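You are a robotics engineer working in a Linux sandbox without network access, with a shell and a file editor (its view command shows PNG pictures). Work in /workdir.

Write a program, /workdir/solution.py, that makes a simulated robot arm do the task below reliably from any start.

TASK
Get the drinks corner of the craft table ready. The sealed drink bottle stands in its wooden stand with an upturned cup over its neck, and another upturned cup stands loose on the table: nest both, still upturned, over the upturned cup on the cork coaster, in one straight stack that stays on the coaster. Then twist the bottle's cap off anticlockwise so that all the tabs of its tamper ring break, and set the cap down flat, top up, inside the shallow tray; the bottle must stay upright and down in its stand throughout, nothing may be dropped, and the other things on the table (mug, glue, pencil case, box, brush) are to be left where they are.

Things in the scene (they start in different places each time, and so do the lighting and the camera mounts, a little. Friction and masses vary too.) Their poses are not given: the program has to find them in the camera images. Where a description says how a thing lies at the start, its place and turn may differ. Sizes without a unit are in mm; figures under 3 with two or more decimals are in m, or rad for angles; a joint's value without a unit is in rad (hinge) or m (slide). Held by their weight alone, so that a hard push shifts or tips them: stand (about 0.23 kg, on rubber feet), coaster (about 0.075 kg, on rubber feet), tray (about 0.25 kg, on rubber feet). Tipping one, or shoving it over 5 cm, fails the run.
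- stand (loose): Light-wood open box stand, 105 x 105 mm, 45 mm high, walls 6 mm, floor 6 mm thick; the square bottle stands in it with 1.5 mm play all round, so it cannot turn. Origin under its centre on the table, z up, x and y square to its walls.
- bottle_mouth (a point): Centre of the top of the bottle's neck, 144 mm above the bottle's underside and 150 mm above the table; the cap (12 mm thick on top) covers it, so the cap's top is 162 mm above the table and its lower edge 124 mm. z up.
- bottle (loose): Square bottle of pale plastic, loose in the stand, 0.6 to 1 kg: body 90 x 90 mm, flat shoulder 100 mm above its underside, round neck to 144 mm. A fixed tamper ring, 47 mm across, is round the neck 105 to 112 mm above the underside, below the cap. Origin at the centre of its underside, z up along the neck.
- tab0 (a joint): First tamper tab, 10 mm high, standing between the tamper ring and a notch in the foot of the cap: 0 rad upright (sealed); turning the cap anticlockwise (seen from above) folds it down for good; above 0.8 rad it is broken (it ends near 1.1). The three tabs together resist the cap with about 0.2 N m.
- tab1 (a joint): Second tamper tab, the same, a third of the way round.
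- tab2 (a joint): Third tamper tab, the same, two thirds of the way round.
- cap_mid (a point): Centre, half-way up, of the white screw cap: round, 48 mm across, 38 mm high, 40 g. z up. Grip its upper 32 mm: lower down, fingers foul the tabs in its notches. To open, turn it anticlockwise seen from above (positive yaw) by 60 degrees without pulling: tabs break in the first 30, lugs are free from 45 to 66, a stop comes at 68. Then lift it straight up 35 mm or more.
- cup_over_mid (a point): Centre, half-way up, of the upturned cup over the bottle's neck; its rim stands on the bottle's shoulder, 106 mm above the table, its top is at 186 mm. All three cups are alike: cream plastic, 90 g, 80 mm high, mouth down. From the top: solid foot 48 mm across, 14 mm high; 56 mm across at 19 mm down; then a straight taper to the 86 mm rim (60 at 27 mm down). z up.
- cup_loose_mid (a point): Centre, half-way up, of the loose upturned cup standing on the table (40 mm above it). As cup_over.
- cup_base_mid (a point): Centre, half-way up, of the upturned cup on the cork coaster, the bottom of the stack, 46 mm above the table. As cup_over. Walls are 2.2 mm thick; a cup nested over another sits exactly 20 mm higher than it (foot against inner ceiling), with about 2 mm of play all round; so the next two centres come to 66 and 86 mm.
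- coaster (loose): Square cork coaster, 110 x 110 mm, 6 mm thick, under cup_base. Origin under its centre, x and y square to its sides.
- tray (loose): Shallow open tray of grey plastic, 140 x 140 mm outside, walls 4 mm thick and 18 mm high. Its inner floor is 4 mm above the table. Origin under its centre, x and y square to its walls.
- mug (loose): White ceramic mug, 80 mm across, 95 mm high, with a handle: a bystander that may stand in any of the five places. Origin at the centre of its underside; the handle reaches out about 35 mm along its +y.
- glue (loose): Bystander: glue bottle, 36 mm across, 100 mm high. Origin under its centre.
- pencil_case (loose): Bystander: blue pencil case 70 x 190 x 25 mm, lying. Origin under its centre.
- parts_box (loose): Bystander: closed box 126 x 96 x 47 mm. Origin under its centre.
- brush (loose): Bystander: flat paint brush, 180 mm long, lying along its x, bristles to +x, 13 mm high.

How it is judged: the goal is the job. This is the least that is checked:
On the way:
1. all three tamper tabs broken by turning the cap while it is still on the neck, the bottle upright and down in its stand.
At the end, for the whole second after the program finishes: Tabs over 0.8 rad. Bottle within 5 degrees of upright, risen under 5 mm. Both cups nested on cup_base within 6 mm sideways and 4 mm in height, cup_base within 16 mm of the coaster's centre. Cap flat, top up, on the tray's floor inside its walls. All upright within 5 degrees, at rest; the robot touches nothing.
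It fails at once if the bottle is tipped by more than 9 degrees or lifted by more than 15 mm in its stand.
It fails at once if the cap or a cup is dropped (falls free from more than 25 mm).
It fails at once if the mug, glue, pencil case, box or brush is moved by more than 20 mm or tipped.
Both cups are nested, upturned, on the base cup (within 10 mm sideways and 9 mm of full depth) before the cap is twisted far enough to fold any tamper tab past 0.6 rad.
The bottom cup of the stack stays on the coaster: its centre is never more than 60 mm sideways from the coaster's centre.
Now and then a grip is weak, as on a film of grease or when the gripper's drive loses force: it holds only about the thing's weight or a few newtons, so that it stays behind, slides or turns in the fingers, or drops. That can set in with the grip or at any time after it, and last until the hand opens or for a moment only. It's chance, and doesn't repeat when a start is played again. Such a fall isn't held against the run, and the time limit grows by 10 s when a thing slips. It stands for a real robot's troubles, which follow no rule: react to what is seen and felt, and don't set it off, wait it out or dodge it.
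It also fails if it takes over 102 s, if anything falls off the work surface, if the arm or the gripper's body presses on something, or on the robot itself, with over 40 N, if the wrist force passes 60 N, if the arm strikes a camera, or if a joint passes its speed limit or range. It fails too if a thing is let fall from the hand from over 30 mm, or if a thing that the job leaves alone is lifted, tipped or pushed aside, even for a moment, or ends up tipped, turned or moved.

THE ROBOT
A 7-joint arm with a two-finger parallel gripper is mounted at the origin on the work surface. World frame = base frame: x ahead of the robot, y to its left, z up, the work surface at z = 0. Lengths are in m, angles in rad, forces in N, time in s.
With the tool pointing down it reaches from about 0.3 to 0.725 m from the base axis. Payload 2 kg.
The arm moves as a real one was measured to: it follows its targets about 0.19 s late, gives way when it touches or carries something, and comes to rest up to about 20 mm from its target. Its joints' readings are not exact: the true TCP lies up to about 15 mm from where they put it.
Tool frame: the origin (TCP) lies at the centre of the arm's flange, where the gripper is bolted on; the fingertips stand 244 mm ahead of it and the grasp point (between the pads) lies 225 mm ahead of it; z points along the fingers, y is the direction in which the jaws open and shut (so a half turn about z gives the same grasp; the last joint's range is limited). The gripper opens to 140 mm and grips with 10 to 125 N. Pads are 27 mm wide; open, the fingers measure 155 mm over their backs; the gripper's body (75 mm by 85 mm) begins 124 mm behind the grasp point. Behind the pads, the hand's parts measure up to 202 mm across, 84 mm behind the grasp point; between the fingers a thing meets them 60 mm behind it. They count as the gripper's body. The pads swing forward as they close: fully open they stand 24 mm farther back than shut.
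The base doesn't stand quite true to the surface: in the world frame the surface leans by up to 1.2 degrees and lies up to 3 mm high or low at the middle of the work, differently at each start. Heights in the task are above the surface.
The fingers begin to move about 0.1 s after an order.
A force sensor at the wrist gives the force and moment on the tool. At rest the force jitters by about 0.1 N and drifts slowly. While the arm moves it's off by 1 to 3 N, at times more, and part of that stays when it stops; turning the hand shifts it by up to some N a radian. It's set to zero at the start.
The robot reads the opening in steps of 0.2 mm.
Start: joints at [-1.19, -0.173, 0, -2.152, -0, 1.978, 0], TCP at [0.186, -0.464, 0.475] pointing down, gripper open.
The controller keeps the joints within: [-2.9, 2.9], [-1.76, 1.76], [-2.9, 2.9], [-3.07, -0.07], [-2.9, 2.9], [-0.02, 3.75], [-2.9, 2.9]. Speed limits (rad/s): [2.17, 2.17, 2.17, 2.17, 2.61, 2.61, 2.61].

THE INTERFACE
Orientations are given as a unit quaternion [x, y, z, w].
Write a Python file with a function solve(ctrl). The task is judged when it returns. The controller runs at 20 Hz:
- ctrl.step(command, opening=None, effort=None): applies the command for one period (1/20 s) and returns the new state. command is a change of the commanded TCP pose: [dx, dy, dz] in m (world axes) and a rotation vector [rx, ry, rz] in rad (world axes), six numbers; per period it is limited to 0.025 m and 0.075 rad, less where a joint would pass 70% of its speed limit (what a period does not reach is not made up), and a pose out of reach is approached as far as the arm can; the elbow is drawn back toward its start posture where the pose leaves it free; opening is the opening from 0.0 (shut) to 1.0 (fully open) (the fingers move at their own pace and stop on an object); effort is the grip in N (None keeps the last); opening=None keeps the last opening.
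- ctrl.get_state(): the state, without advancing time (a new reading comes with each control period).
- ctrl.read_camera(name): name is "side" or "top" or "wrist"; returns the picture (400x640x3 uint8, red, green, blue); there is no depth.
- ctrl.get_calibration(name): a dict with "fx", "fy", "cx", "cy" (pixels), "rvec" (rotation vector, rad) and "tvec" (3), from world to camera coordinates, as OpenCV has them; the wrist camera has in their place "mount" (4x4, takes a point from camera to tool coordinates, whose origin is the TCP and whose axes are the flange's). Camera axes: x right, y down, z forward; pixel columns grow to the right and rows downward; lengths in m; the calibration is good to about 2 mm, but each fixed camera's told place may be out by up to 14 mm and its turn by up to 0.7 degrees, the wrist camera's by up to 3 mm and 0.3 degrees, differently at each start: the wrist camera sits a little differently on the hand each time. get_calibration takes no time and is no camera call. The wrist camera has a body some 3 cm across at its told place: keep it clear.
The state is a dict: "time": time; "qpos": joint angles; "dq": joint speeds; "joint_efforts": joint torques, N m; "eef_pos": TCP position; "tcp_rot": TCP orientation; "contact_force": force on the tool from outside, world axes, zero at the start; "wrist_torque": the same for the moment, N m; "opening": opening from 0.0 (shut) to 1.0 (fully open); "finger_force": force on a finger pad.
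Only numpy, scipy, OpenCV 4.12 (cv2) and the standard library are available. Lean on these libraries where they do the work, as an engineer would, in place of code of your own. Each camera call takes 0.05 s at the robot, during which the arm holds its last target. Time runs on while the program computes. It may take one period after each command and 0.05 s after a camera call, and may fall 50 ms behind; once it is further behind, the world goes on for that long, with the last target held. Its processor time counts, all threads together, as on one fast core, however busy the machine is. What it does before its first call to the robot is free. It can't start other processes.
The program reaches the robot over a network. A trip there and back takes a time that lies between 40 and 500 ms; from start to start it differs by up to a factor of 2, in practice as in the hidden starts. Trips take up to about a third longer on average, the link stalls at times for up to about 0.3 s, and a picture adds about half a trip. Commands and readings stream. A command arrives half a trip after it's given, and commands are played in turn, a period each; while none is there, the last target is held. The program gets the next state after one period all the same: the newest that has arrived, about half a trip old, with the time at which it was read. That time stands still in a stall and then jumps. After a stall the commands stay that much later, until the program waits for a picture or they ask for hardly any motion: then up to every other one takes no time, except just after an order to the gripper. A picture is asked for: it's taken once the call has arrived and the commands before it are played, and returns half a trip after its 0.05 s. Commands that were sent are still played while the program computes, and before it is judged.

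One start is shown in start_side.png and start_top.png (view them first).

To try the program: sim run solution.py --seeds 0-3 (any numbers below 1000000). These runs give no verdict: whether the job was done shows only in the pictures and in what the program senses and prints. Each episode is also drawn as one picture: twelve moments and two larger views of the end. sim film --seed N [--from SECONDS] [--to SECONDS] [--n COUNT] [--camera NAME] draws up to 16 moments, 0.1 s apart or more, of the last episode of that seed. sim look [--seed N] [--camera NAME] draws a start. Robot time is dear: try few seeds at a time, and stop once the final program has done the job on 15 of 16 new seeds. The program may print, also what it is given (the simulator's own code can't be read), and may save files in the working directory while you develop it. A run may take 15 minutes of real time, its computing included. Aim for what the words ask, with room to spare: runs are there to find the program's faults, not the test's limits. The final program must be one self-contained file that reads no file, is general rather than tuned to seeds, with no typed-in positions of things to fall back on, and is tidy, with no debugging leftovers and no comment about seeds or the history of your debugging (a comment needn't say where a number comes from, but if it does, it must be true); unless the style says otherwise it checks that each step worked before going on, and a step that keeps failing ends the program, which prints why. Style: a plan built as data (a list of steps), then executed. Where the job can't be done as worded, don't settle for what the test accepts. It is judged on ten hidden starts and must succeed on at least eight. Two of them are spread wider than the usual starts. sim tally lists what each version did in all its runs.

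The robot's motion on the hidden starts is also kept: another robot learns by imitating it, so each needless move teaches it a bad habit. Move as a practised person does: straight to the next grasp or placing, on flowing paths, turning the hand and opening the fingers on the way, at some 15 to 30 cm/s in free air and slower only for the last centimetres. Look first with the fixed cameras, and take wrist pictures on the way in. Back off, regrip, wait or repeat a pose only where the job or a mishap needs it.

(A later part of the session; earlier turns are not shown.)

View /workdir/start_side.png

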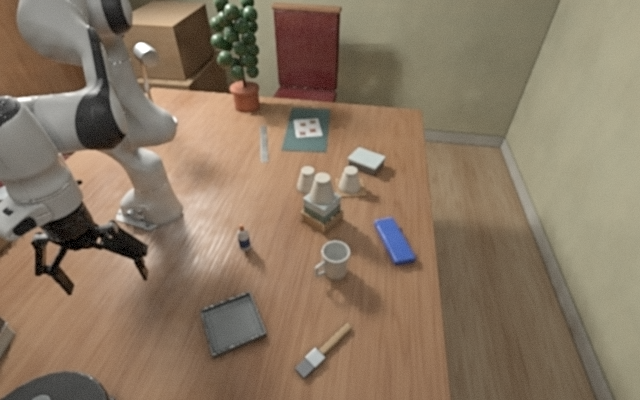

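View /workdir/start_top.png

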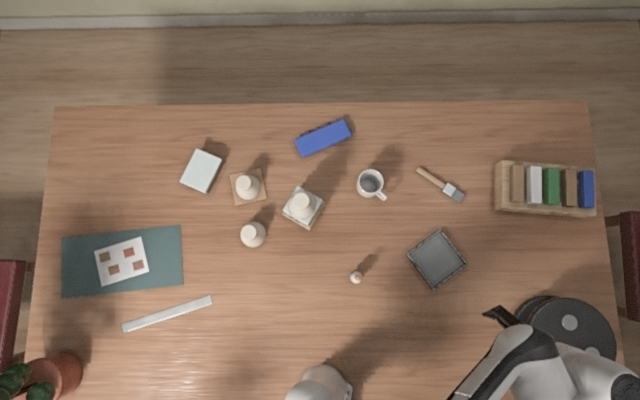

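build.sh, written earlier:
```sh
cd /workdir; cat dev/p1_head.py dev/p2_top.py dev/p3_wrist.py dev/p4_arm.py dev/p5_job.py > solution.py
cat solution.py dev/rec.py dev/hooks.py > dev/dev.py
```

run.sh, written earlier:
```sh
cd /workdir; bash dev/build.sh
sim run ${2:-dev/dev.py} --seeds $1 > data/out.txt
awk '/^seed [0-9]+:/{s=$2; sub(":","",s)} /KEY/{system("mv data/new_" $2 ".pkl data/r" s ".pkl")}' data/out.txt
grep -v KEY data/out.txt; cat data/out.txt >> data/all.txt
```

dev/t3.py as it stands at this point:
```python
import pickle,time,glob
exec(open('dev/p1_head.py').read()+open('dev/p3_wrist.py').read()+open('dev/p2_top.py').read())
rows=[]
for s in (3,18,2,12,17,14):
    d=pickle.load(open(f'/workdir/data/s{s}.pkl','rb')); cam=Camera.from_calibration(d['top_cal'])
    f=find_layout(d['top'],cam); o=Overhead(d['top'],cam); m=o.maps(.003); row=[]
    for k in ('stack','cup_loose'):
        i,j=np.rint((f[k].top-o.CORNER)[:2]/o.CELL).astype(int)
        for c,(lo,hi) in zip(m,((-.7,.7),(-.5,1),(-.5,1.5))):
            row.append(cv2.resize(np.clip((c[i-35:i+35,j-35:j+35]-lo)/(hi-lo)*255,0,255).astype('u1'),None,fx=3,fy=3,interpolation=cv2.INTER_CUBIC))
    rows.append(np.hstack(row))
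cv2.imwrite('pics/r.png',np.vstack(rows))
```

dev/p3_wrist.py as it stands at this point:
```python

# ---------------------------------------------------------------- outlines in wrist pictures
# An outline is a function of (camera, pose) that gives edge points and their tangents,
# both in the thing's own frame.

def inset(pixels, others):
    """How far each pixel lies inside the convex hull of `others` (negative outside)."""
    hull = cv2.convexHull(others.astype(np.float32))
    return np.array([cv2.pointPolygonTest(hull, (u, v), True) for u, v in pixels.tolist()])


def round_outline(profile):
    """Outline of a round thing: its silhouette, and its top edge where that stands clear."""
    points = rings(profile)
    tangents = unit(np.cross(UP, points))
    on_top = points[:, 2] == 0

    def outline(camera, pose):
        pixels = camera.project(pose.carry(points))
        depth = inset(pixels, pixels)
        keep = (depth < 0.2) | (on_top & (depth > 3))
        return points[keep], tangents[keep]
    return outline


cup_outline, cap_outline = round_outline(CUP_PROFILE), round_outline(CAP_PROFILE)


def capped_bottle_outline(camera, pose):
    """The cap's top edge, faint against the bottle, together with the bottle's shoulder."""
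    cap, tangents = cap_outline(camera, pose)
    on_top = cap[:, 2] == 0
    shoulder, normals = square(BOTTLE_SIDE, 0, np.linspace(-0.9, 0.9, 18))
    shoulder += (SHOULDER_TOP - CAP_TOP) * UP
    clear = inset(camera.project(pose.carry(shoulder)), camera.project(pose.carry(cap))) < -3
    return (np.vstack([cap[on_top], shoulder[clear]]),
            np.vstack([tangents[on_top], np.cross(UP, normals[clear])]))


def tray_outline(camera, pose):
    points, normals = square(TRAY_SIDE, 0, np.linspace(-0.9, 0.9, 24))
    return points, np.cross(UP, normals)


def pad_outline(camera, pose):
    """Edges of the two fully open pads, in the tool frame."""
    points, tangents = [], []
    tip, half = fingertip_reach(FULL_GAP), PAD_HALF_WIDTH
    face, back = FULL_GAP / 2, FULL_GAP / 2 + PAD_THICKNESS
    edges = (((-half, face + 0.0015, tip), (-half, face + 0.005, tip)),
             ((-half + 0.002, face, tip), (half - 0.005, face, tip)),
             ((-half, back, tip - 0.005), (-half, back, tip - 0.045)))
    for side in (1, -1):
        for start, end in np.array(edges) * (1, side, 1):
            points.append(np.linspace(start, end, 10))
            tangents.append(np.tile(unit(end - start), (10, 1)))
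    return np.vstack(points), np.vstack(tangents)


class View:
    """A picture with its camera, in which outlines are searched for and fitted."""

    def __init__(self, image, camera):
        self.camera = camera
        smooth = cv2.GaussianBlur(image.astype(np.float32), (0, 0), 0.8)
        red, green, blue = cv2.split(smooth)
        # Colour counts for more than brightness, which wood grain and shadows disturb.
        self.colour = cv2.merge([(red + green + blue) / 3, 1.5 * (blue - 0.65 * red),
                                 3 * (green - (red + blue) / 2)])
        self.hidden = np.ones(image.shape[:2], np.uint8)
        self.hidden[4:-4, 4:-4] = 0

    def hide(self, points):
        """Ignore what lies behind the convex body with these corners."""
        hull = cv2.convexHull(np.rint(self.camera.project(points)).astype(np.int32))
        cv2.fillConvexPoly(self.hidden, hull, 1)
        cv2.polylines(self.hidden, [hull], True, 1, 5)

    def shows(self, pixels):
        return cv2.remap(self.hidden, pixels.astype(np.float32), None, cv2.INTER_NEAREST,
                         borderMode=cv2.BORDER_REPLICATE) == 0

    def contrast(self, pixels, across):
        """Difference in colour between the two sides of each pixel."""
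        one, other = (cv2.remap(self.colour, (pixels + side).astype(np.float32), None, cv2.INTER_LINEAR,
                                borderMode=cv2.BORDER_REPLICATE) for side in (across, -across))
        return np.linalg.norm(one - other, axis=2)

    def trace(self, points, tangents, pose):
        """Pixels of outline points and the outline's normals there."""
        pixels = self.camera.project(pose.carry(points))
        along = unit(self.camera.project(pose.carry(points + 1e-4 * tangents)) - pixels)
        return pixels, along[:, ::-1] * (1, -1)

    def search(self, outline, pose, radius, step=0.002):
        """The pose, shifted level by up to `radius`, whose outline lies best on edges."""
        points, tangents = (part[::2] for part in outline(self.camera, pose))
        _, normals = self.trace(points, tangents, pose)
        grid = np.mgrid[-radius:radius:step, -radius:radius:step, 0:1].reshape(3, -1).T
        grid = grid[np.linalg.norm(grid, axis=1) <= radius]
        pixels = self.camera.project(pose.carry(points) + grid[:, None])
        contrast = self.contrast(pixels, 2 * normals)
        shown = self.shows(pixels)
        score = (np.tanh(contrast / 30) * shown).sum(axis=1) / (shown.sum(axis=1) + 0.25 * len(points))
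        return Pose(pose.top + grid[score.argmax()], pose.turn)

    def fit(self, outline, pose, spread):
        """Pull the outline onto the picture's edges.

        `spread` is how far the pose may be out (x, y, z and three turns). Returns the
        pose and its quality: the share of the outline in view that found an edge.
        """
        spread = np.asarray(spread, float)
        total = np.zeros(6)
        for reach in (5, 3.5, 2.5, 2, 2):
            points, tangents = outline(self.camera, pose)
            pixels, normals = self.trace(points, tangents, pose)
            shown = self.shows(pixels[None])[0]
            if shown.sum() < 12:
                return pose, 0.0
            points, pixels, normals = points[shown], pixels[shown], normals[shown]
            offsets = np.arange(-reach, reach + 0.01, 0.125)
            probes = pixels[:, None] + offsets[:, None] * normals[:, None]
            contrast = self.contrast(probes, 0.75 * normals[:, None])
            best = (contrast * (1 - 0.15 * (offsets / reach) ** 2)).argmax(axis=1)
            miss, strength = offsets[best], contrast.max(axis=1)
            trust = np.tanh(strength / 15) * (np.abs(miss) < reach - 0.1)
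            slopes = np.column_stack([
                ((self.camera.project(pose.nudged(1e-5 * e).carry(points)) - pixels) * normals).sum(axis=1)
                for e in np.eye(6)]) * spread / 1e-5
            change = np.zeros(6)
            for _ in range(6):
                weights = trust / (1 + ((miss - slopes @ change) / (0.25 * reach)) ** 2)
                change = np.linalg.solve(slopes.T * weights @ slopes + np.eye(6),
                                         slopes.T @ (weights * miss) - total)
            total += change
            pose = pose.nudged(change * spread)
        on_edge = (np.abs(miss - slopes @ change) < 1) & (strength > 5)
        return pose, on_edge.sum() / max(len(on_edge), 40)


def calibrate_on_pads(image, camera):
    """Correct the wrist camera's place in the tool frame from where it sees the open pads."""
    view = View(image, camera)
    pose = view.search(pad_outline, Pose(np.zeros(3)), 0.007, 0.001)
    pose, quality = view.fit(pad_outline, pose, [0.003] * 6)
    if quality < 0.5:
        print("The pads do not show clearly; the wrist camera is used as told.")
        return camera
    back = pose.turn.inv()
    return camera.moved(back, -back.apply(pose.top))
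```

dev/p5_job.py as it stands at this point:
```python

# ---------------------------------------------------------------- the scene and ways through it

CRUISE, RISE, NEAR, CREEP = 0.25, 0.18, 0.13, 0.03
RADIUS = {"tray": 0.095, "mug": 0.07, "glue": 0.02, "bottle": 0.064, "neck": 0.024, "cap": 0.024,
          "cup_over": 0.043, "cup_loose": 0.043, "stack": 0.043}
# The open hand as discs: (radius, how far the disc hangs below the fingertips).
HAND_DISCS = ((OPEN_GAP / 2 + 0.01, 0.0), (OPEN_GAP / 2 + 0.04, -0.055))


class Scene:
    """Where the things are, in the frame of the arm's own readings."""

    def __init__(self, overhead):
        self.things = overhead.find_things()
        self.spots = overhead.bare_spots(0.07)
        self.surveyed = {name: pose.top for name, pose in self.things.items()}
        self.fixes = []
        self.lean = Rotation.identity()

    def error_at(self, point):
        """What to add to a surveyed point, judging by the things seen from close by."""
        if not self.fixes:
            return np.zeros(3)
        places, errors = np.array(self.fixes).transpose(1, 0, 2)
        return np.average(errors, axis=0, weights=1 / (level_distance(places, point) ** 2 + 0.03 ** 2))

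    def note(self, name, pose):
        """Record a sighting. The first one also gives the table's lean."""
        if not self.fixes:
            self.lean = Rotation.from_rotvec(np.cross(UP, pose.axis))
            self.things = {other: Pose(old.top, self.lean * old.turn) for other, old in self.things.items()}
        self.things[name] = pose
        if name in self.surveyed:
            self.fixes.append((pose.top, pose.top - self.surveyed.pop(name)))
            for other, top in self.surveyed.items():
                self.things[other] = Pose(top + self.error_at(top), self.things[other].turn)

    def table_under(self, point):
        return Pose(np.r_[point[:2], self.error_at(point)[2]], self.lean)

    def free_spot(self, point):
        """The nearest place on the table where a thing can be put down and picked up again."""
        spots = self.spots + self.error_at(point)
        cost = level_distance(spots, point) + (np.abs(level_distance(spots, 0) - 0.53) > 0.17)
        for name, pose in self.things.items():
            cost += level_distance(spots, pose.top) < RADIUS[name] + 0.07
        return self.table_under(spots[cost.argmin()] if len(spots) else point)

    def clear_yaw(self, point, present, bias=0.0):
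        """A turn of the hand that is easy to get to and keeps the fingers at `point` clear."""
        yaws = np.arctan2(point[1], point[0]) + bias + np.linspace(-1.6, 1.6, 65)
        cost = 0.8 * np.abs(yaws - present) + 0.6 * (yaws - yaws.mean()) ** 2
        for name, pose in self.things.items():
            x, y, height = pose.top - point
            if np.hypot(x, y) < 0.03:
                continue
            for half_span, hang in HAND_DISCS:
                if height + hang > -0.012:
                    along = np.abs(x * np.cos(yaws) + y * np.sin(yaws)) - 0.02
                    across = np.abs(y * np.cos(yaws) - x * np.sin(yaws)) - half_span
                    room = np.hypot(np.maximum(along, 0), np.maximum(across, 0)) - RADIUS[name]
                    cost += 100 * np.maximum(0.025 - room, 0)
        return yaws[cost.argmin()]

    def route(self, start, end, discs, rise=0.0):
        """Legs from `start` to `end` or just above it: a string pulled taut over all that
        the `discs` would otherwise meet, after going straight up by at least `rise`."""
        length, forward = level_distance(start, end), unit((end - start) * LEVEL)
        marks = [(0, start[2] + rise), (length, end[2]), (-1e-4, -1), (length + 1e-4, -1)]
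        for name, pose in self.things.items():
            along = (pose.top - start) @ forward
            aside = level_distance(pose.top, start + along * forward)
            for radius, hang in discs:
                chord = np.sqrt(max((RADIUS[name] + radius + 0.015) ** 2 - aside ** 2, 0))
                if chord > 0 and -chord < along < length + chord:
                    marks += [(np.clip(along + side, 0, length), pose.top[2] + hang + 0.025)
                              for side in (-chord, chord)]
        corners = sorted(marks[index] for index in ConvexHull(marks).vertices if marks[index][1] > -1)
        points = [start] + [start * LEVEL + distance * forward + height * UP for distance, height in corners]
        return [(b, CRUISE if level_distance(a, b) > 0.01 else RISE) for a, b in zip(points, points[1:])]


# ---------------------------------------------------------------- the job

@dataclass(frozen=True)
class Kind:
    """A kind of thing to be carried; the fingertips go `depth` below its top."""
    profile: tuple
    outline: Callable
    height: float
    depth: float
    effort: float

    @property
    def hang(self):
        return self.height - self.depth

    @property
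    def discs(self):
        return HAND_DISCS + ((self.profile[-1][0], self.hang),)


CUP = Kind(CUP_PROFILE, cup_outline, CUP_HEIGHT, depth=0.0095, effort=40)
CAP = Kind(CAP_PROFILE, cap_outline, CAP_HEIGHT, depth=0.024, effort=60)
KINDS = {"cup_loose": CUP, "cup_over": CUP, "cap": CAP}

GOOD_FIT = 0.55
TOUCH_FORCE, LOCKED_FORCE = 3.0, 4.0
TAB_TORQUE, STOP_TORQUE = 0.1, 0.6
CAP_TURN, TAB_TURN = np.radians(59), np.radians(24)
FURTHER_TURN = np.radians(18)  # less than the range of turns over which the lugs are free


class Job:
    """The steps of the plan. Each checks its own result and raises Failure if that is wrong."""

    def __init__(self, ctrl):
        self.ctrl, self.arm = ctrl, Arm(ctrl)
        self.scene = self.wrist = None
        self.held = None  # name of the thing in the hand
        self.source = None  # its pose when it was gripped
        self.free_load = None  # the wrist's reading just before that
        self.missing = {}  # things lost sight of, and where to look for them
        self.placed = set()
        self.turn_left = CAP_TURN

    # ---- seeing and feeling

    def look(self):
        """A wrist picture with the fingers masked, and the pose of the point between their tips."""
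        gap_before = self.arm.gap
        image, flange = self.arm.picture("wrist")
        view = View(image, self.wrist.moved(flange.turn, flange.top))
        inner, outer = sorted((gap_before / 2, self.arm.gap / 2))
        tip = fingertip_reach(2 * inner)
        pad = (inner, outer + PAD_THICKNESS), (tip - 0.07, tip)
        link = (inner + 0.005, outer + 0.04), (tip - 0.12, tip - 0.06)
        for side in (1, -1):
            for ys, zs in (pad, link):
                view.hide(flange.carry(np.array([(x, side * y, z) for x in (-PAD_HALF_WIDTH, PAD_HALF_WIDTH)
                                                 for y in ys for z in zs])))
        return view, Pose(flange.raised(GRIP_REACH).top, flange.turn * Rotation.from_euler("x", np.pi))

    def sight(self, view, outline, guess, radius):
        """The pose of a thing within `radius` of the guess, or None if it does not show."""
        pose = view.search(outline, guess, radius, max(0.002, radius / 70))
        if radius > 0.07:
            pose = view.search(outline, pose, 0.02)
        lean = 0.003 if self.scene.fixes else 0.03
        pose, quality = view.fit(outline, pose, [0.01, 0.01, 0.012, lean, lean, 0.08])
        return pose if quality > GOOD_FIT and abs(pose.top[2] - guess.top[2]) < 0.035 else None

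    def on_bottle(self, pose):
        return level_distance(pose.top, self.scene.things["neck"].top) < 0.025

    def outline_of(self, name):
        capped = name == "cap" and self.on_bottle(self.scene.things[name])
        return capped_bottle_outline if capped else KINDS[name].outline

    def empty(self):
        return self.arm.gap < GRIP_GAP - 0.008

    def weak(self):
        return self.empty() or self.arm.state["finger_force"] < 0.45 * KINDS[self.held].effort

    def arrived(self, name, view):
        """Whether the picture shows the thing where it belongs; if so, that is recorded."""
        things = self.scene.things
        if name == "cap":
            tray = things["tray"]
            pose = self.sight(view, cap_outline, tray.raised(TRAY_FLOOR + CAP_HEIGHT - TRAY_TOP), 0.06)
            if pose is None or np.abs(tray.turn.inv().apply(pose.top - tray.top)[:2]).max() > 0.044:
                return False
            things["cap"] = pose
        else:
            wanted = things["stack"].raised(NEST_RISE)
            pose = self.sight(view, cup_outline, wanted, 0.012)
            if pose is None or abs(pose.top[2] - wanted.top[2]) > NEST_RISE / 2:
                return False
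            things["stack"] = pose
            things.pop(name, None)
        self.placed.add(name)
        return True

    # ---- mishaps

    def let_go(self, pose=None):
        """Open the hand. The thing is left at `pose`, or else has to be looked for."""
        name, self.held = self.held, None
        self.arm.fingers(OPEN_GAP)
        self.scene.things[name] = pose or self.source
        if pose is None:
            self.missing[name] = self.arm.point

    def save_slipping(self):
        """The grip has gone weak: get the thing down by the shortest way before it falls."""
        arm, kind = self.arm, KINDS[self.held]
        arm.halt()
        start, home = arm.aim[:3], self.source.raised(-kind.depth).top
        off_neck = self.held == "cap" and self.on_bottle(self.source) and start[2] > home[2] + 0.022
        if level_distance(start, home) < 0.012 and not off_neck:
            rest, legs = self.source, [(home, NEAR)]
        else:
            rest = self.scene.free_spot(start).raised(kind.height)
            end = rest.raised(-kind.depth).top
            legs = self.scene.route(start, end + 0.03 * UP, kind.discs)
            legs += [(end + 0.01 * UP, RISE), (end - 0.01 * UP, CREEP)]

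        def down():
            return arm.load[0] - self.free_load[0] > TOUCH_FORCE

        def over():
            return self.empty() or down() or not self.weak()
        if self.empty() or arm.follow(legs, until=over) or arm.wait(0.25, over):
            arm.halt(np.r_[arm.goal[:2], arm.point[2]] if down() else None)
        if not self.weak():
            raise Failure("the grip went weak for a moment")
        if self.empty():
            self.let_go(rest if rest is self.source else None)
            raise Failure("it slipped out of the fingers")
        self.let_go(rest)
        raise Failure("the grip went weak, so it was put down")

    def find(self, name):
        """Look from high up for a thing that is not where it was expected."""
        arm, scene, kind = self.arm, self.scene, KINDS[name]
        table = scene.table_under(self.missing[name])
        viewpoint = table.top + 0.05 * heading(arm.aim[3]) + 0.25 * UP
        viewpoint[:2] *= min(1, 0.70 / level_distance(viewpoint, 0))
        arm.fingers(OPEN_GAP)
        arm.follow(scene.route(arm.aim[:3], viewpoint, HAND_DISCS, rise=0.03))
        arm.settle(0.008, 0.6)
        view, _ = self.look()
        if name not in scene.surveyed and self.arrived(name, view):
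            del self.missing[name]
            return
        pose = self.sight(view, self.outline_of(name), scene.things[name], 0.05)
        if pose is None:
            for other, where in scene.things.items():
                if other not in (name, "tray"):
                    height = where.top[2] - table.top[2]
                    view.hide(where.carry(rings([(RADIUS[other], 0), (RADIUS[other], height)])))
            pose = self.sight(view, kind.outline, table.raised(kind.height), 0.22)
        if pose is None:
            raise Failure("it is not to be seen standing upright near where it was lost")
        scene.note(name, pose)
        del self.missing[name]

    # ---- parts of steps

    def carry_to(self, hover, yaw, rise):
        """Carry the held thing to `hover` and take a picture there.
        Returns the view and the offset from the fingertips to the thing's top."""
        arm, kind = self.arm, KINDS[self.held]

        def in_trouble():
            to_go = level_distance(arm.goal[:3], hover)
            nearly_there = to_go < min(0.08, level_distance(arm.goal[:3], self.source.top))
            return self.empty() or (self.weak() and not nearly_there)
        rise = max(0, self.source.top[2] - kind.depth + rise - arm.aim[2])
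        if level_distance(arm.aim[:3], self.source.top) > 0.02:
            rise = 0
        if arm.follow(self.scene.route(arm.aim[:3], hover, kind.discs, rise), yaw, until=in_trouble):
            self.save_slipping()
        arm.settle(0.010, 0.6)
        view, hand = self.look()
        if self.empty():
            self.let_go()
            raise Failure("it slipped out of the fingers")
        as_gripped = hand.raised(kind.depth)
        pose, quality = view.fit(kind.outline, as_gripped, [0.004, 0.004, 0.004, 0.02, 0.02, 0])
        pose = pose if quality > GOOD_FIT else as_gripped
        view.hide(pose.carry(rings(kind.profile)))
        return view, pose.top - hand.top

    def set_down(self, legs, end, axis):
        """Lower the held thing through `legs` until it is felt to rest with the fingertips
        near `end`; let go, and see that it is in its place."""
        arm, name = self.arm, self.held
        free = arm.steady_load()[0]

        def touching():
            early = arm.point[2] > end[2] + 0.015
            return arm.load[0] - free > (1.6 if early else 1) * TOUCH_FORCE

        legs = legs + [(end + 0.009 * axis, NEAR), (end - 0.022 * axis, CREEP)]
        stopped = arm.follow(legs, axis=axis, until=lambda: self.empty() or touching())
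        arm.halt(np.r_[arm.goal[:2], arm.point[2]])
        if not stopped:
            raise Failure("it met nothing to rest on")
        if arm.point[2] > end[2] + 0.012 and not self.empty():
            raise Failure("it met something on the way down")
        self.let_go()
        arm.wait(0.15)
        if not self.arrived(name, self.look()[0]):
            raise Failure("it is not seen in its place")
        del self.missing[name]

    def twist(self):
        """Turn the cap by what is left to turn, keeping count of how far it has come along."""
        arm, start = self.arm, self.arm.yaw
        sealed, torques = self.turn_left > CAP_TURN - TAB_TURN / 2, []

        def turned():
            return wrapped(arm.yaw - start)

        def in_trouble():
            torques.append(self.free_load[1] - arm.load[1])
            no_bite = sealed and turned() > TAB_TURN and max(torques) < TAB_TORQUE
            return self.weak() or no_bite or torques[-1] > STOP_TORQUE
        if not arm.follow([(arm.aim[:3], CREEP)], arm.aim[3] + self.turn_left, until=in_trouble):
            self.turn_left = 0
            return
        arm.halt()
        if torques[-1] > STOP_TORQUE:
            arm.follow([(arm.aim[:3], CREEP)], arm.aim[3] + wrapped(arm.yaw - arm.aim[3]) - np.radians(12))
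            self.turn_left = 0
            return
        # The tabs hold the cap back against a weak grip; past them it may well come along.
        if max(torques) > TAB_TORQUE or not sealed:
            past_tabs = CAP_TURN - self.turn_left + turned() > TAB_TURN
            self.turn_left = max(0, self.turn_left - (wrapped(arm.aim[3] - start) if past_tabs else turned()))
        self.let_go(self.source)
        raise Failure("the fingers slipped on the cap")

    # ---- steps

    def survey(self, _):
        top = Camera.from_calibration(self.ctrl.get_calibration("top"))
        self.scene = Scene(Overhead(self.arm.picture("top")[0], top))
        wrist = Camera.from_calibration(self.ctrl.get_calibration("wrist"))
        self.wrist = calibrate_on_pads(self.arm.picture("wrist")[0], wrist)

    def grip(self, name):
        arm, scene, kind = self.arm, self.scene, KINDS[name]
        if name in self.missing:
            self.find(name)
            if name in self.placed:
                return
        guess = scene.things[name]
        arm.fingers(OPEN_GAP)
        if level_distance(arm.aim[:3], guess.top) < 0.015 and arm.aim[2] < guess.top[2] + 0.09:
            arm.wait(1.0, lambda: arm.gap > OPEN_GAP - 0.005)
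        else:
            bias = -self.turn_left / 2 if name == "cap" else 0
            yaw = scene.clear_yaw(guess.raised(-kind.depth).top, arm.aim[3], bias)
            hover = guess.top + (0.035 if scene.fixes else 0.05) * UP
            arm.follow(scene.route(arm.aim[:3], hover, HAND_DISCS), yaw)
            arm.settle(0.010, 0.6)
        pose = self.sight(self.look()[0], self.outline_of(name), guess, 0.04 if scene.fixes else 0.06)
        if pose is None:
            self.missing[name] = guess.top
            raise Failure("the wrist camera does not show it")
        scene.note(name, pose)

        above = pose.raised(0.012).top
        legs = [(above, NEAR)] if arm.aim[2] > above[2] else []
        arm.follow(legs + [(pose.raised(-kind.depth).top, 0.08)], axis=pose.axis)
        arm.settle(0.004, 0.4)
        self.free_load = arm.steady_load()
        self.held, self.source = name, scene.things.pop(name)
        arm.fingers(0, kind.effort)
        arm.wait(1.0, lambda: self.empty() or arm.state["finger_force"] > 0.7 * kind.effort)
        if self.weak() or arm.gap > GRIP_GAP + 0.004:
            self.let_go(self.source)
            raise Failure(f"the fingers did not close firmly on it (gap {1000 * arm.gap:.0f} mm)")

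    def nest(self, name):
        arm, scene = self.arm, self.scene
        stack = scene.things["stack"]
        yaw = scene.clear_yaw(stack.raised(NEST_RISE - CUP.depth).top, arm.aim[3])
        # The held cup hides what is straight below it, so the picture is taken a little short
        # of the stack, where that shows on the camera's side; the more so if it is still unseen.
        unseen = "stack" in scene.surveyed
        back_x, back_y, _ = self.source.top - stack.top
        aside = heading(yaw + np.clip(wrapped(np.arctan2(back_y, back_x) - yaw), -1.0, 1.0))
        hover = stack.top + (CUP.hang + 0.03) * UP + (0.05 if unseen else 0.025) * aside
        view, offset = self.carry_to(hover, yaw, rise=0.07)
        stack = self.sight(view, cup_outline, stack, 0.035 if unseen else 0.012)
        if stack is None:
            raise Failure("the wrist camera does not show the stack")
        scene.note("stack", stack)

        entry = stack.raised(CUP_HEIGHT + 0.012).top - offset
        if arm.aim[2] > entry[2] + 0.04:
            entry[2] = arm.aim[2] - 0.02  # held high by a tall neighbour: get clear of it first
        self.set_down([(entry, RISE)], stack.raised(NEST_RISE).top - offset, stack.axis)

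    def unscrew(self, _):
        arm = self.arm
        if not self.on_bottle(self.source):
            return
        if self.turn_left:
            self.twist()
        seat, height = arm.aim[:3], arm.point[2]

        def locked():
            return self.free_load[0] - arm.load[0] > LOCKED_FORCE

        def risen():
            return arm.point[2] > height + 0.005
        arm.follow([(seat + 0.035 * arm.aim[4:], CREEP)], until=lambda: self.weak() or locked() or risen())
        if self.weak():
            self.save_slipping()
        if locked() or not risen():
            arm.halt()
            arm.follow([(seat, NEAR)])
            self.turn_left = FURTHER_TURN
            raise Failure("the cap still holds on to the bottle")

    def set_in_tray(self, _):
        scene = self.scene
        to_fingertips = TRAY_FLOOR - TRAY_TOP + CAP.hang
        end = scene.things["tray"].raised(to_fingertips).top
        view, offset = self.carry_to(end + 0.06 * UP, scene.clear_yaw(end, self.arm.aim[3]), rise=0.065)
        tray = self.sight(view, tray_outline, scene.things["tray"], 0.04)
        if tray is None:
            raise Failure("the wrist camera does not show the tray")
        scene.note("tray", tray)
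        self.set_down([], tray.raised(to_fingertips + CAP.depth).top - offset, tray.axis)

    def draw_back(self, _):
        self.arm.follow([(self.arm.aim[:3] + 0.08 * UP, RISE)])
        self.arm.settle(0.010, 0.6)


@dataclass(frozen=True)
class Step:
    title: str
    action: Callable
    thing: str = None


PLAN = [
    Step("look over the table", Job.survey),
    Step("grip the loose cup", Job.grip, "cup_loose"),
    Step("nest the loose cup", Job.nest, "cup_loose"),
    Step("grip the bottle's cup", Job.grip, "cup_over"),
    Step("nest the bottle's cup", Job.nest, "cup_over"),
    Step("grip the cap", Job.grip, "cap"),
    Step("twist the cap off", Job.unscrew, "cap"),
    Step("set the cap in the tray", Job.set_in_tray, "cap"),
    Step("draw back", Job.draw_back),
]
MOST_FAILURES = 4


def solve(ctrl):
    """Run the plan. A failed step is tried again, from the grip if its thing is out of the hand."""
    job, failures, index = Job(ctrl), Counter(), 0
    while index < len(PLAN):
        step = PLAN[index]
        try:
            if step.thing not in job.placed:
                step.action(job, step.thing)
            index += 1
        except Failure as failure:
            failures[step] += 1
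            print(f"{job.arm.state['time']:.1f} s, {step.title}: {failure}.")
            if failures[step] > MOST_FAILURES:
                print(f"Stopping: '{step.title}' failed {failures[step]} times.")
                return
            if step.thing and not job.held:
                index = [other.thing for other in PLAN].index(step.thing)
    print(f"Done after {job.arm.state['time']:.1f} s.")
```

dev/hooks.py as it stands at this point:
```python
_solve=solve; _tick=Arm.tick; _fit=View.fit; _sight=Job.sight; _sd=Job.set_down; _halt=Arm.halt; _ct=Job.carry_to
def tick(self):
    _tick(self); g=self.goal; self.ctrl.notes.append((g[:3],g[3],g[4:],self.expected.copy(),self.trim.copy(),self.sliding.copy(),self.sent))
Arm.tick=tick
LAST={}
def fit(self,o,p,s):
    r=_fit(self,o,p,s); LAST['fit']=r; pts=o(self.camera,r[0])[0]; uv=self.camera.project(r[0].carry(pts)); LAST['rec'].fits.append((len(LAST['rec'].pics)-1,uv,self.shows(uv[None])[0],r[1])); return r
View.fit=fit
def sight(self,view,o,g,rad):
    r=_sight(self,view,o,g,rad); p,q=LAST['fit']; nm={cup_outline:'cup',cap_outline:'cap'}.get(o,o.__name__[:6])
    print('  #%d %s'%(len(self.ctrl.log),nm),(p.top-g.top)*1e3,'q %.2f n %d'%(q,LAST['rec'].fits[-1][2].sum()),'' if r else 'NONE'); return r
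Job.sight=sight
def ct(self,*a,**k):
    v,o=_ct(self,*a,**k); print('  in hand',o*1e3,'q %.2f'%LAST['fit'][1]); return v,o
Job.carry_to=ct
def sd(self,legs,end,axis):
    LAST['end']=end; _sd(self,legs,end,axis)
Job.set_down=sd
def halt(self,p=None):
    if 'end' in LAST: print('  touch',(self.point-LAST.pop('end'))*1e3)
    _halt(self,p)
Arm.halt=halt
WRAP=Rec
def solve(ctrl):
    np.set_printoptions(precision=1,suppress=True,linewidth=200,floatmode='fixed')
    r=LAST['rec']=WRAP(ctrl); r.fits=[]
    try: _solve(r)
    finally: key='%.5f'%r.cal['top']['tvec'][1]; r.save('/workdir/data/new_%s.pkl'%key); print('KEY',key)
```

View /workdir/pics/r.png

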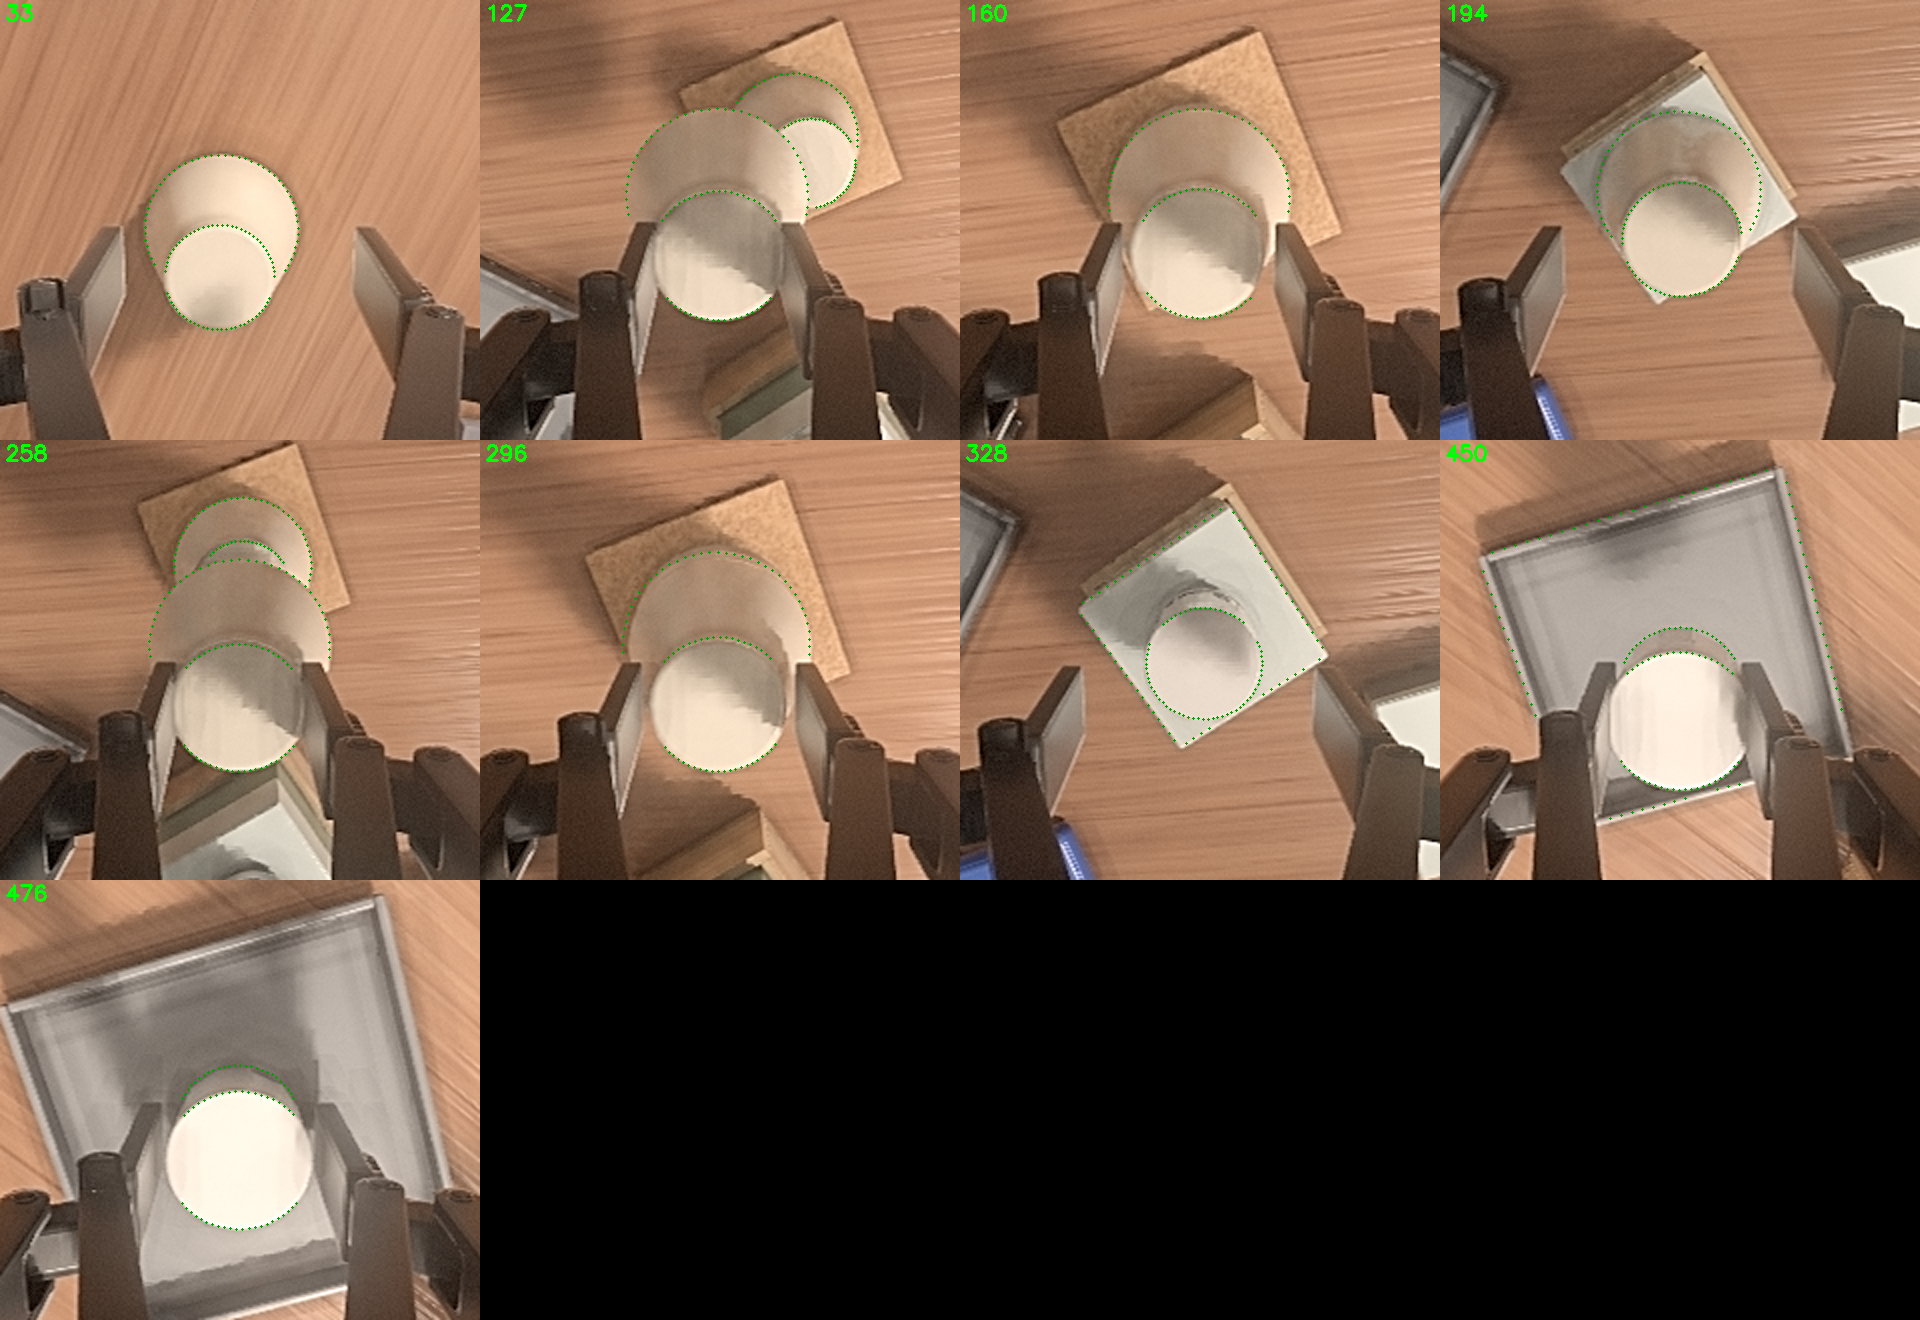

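```bash
cd /workdir; python3 - <<'E'
s=open('dev/p3_wrist.py').read()
s=s.replace('''cup_outline, cap_outline = round_outline(CUP_PROFILE), round_outline(CAP_PROFILE)
''','''def stack_outline(cups):
    """Outline of nested cups: the top one's, and the rims of those under it."""
    radius, depth = CUP_PROFILE[-1]
    return round_outline(CUP_PROFILE + tuple((radius, depth + n * NEST_RISE) for n in range(1, cups)))


cup_outline, cap_outline = stack_outline(1), round_outline(CAP_PROFILE)
''')
open('dev/p3_wrist.py','w').write(s)
s=open('dev/p5_job.py').read()
s=s.replace('''    def sight(self, view, outline, guess, radius):
        """The pose of a thing within `radius` of the guess, or None if it does not show."""''','''    def sight(self, view, outline, guess, radius, height_spread=0.012):
        """The pose of a thing within `radius` of the guess, or None if it does not show."""''')
s=s.replace("[0.01, 0.01, 0.012, lean, lean, 0.08]","[0.01, 0.01, height_spread, lean, lean, 0.08]")
s=s.replace("pose = self.sight(view, cup_outline, wanted, 0.012)","pose = self.sight(view, stack_outline(self.stacked + 1), wanted, 0.012)")
s=s.replace('''            things["stack"] = pose
''','''            things["stack"] = pose
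            self.stacked += 1
''')
s=s.replace("        self.placed = set()\n","        self.placed = set()\n        self.stacked = 1\n")
s=s.replace("stack = self.sight(view, cup_outline, stack, 0.035 if unseen else 0.012)","stack = self.sight(view, stack_outline(self.stacked), stack, 0.035 if unseen else 0.012, 0.003)")
a=s.index("    def set_down"); b=s.index("    def twist")
s=s[:a]+'''    def set_down(self, support, legs, end):
        """Lower the held thing through `legs` until it is felt to rest on `support` with the
        fingertips near `end`; let go, and see that it is in its place."""
        arm, name, things = self.arm, self.held, self.scene.things
        free, axis = arm.steady_load()[0], things[support].axis

        def early():
            return arm.point[2] > end[2] + 0.016

        def touching():
            return arm.load[0] - free > (1.6 if early() else 1) * TOUCH_FORCE

        legs = legs + [(end + 0.009 * axis, NEAR), (end - 0.025 * axis, CREEP)]
        stopped = arm.follow(legs, axis=axis, until=lambda: self.empty() or touching())
        arm.halt(np.r_[arm.goal[:2], arm.point[2]])
        if not self.empty():
            if not stopped:
                raise Failure("it met nothing to rest on")
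            if early():
                raise Failure("it met something on the way down")
            if not self.weak():
                things[support] = things[support].raised(arm.point[2] - end[2])
        self.let_go()
        arm.wait(0.15)
        if not self.arrived(name, self.look()[0]):
            raise Failure("it is not seen in its place")
        del self.missing[name]

'''+s[b:]
s=s.replace("self.set_down([(entry, RISE)], stack.raised(NEST_RISE).top - offset, stack.axis)",'self.set_down("stack", [(entry, RISE)], stack.raised(NEST_RISE).top - offset)')
s=s.replace("self.set_down([], tray.raised(to_fingertips + CAP.depth).top - offset, tray.axis)",'self.set_down("tray", [], tray.raised(to_fingertips + CAP.depth).top - offset)')
open('dev/p5_job.py','w').write(s)
s=open('dev/hooks.py').read()
s=s.replace("def sight(self,view,o,g,rad):","def sight(self,view,o,g,rad,*a):").replace("view,o,g,rad);","view,o,g,rad,*a);")
s=s.replace("def sd(self,legs,end,axis):","def sd(self,su,legs,end):").replace("_sd(self,legs,end,axis)","_sd(self,su,legs,end)")
open('dev/hooks.py','w').write(s)
E
cat > dev/inject.py <<'E'

class Inject(Rec):
    """FAULTS: {grip number: (kind, periods after closing)}"""
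    n=0; t=None; drop=0
    def mod(s,st):
        f=FAULTS.get(s.n)
        if f and s.t is not None and s.t>=f[1] and (f[0]=='weak' or (f[0]=='blip' and s.t<f[1]+3)): st=dict(st,finger_force=5.)
        return st
    def get_state(s): return s.mod(s.c.get_state())
    def step(s,cmd,opening=None,effort=None):
        if opening==0: s.n+=1; s.t=0
        elif opening is not None: s.t=None
        if s.t is not None:
            s.t+=1; f=FAULTS.get(s.n)
            if f and s.t==f[1]: print('  INJECT',f,len(s.log))
            if f and f[0]=='drop':
                if s.t==f[1]: opening=.42
                if s.t==f[1]+4: opening=0
        return s.mod(Rec.step(s,cmd,opening,effort))
WRAP=Inject
E
cat > dev/inj.sh <<'E'
cd /workdir; bash dev/build.sh; { cat dev/dev.py dev/inject.py; echo "$2"; } > dev/inj_run.py; bash dev/run.sh $1 dev/inj_run.py
E
bash dev/inj.sh 2 "FAULTS={1:('weak',40),3:('blip',32),4:('weak',20),6:('weak',75)}"; bash dev/inj.sh 5 "FAULTS={1:('weak',12),3:('weak',16)}; CAP_TURN=np.radians(35)"
```

```text
seed 2: ran (41.54 s, 0.22 s of it while the program computed)
  peaks (forces smoothed over 0.04 s; joint_speed as a share of its limit): {'wrist_N': 8.7, 'joint_speed': 0.36}
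  printed:
      #76 cup [ -3.0 -12.2   6.8] q 0.94 n 116 
      INJECT ('weak', 40) 138
    9.6 s, nest the loose cup: the grip went weak, so it was put down.
      #186 cup [-1.7  2.2 -0.8] q 0.90 n 110 
      in hand [-1.5  1.1  9.2] q 0.98
      #257 outlin [-9.7  1.7 -5.1] q 0.99 n 88 
      touch [-0.4  0.4 -0.6]
      #292 outlin [-0.1 -0.5  1.7] q 0.84 n 86 
      #326 cup [ 1.2 -3.5  1.9] q 0.73 n 112 
      INJECT ('blip', 32) 377
      in hand [-1.1  0.8  8.7] q 0.95
      #392 outlin [ 0.0 -1.2  1.0] q 0.89 n 55 
      touch [-0.2 -0.1 -2.0]
      #425 outlin [ 1.0 -0.9 -0.2] q 0.78 n 89 
      #457 capped [ 1.1 -0.4 -1.8] q 0.92 n 126 
      INJECT ('weak', 20) 500
    27.7 s, twist the cap off: the fingers slipped on the cap.
      #510 capped [-2.6  1.5  5.8] q 0.54 n 111 NONE
    28.5 s, grip the cap: the wrist camera does not show it.
      #533 cap [-19.3  32.4   1.2] q 0.24 n 100 NONE
      #533 capped [-0.4 -0.5 -2.5] q 0.99 n 137 
      #554 capped [0.2 0.7 3.0] q 0.85 n 132 
      in hand [ 0.2  0.5 21.6] q 0.85
      #677 tray_o [4.7 2.5 0.2] q 1.00 n 71 
      touch [-1.6  1.0  3.6]
      #700 cap [-1.0  1.2 -0.2] q 0.90 n 69 
    Done after 40.1 s.
seed 2 drawn, picture: /workdir/pics/film_43_2.png
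1 run
seed 5: ran (38.19 s, 0.17 s of it while the program computed)
  peaks (forces smoothed over 0.04 s; joint_speed as a share of its limit): {'wrist_N': 10.38, 'joint_speed': 0.47}
  printed:
      #37 cup [  1.8 -16.8   0.3] q 0.99 n 114 
      INJECT ('weak', 12) 71
    5.2 s, nest the loose cup: the grip went weak, so it was put down.
      #94 cup [ 0.9  2.0 -0.8] q 0.98 n 112 
      in hand [-1.1  1.1  9.2] q 0.89
      #148 outlin [ 1.4  2.1 -0.5] q 0.87 n 77 
      touch [0.6 0.8 3.6]
      #182 outlin [ 1.7  1.1 -2.1] q 0.89 n 87 
      #233 cup [4.2 6.9 7.1] q 0.67 n 113 
      INJECT ('weak', 16) 268
    16.4 s, nest the bottle's cup: the grip went weak, so it was put down.
      #294 cup [-2.2  0.7  1.4] q 0.70 n 110 
      in hand [-0.2  0.5  8.5] q 0.84
      #367 outlin [1.0 0.4 2.0] q 0.83 n 53 
      touch [-0.9 -0.2 -0.6]
      #399 outlin [0.3 0.4 0.8] q 0.92 n 90 
      #450 capped [0.4 2.1 0.1] q 0.76 n 129 
    30.2 s, twist the cap off: the cap still holds on to the bottle.
      in hand [-1.2 -0.7 23.6] q 0.96
      #605 tray_o [ 4.2  4.6 -5.4] q 0.97 n 71 
      touch [-1.5 -0.5  5.5]
      #631 cap [ 1.5 -0.1 -2.2] q 0.71 n 68 
    Done after 36.7 s.
seed 5 drawn, picture: /workdir/pics/film_44_5.png
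1 run
```

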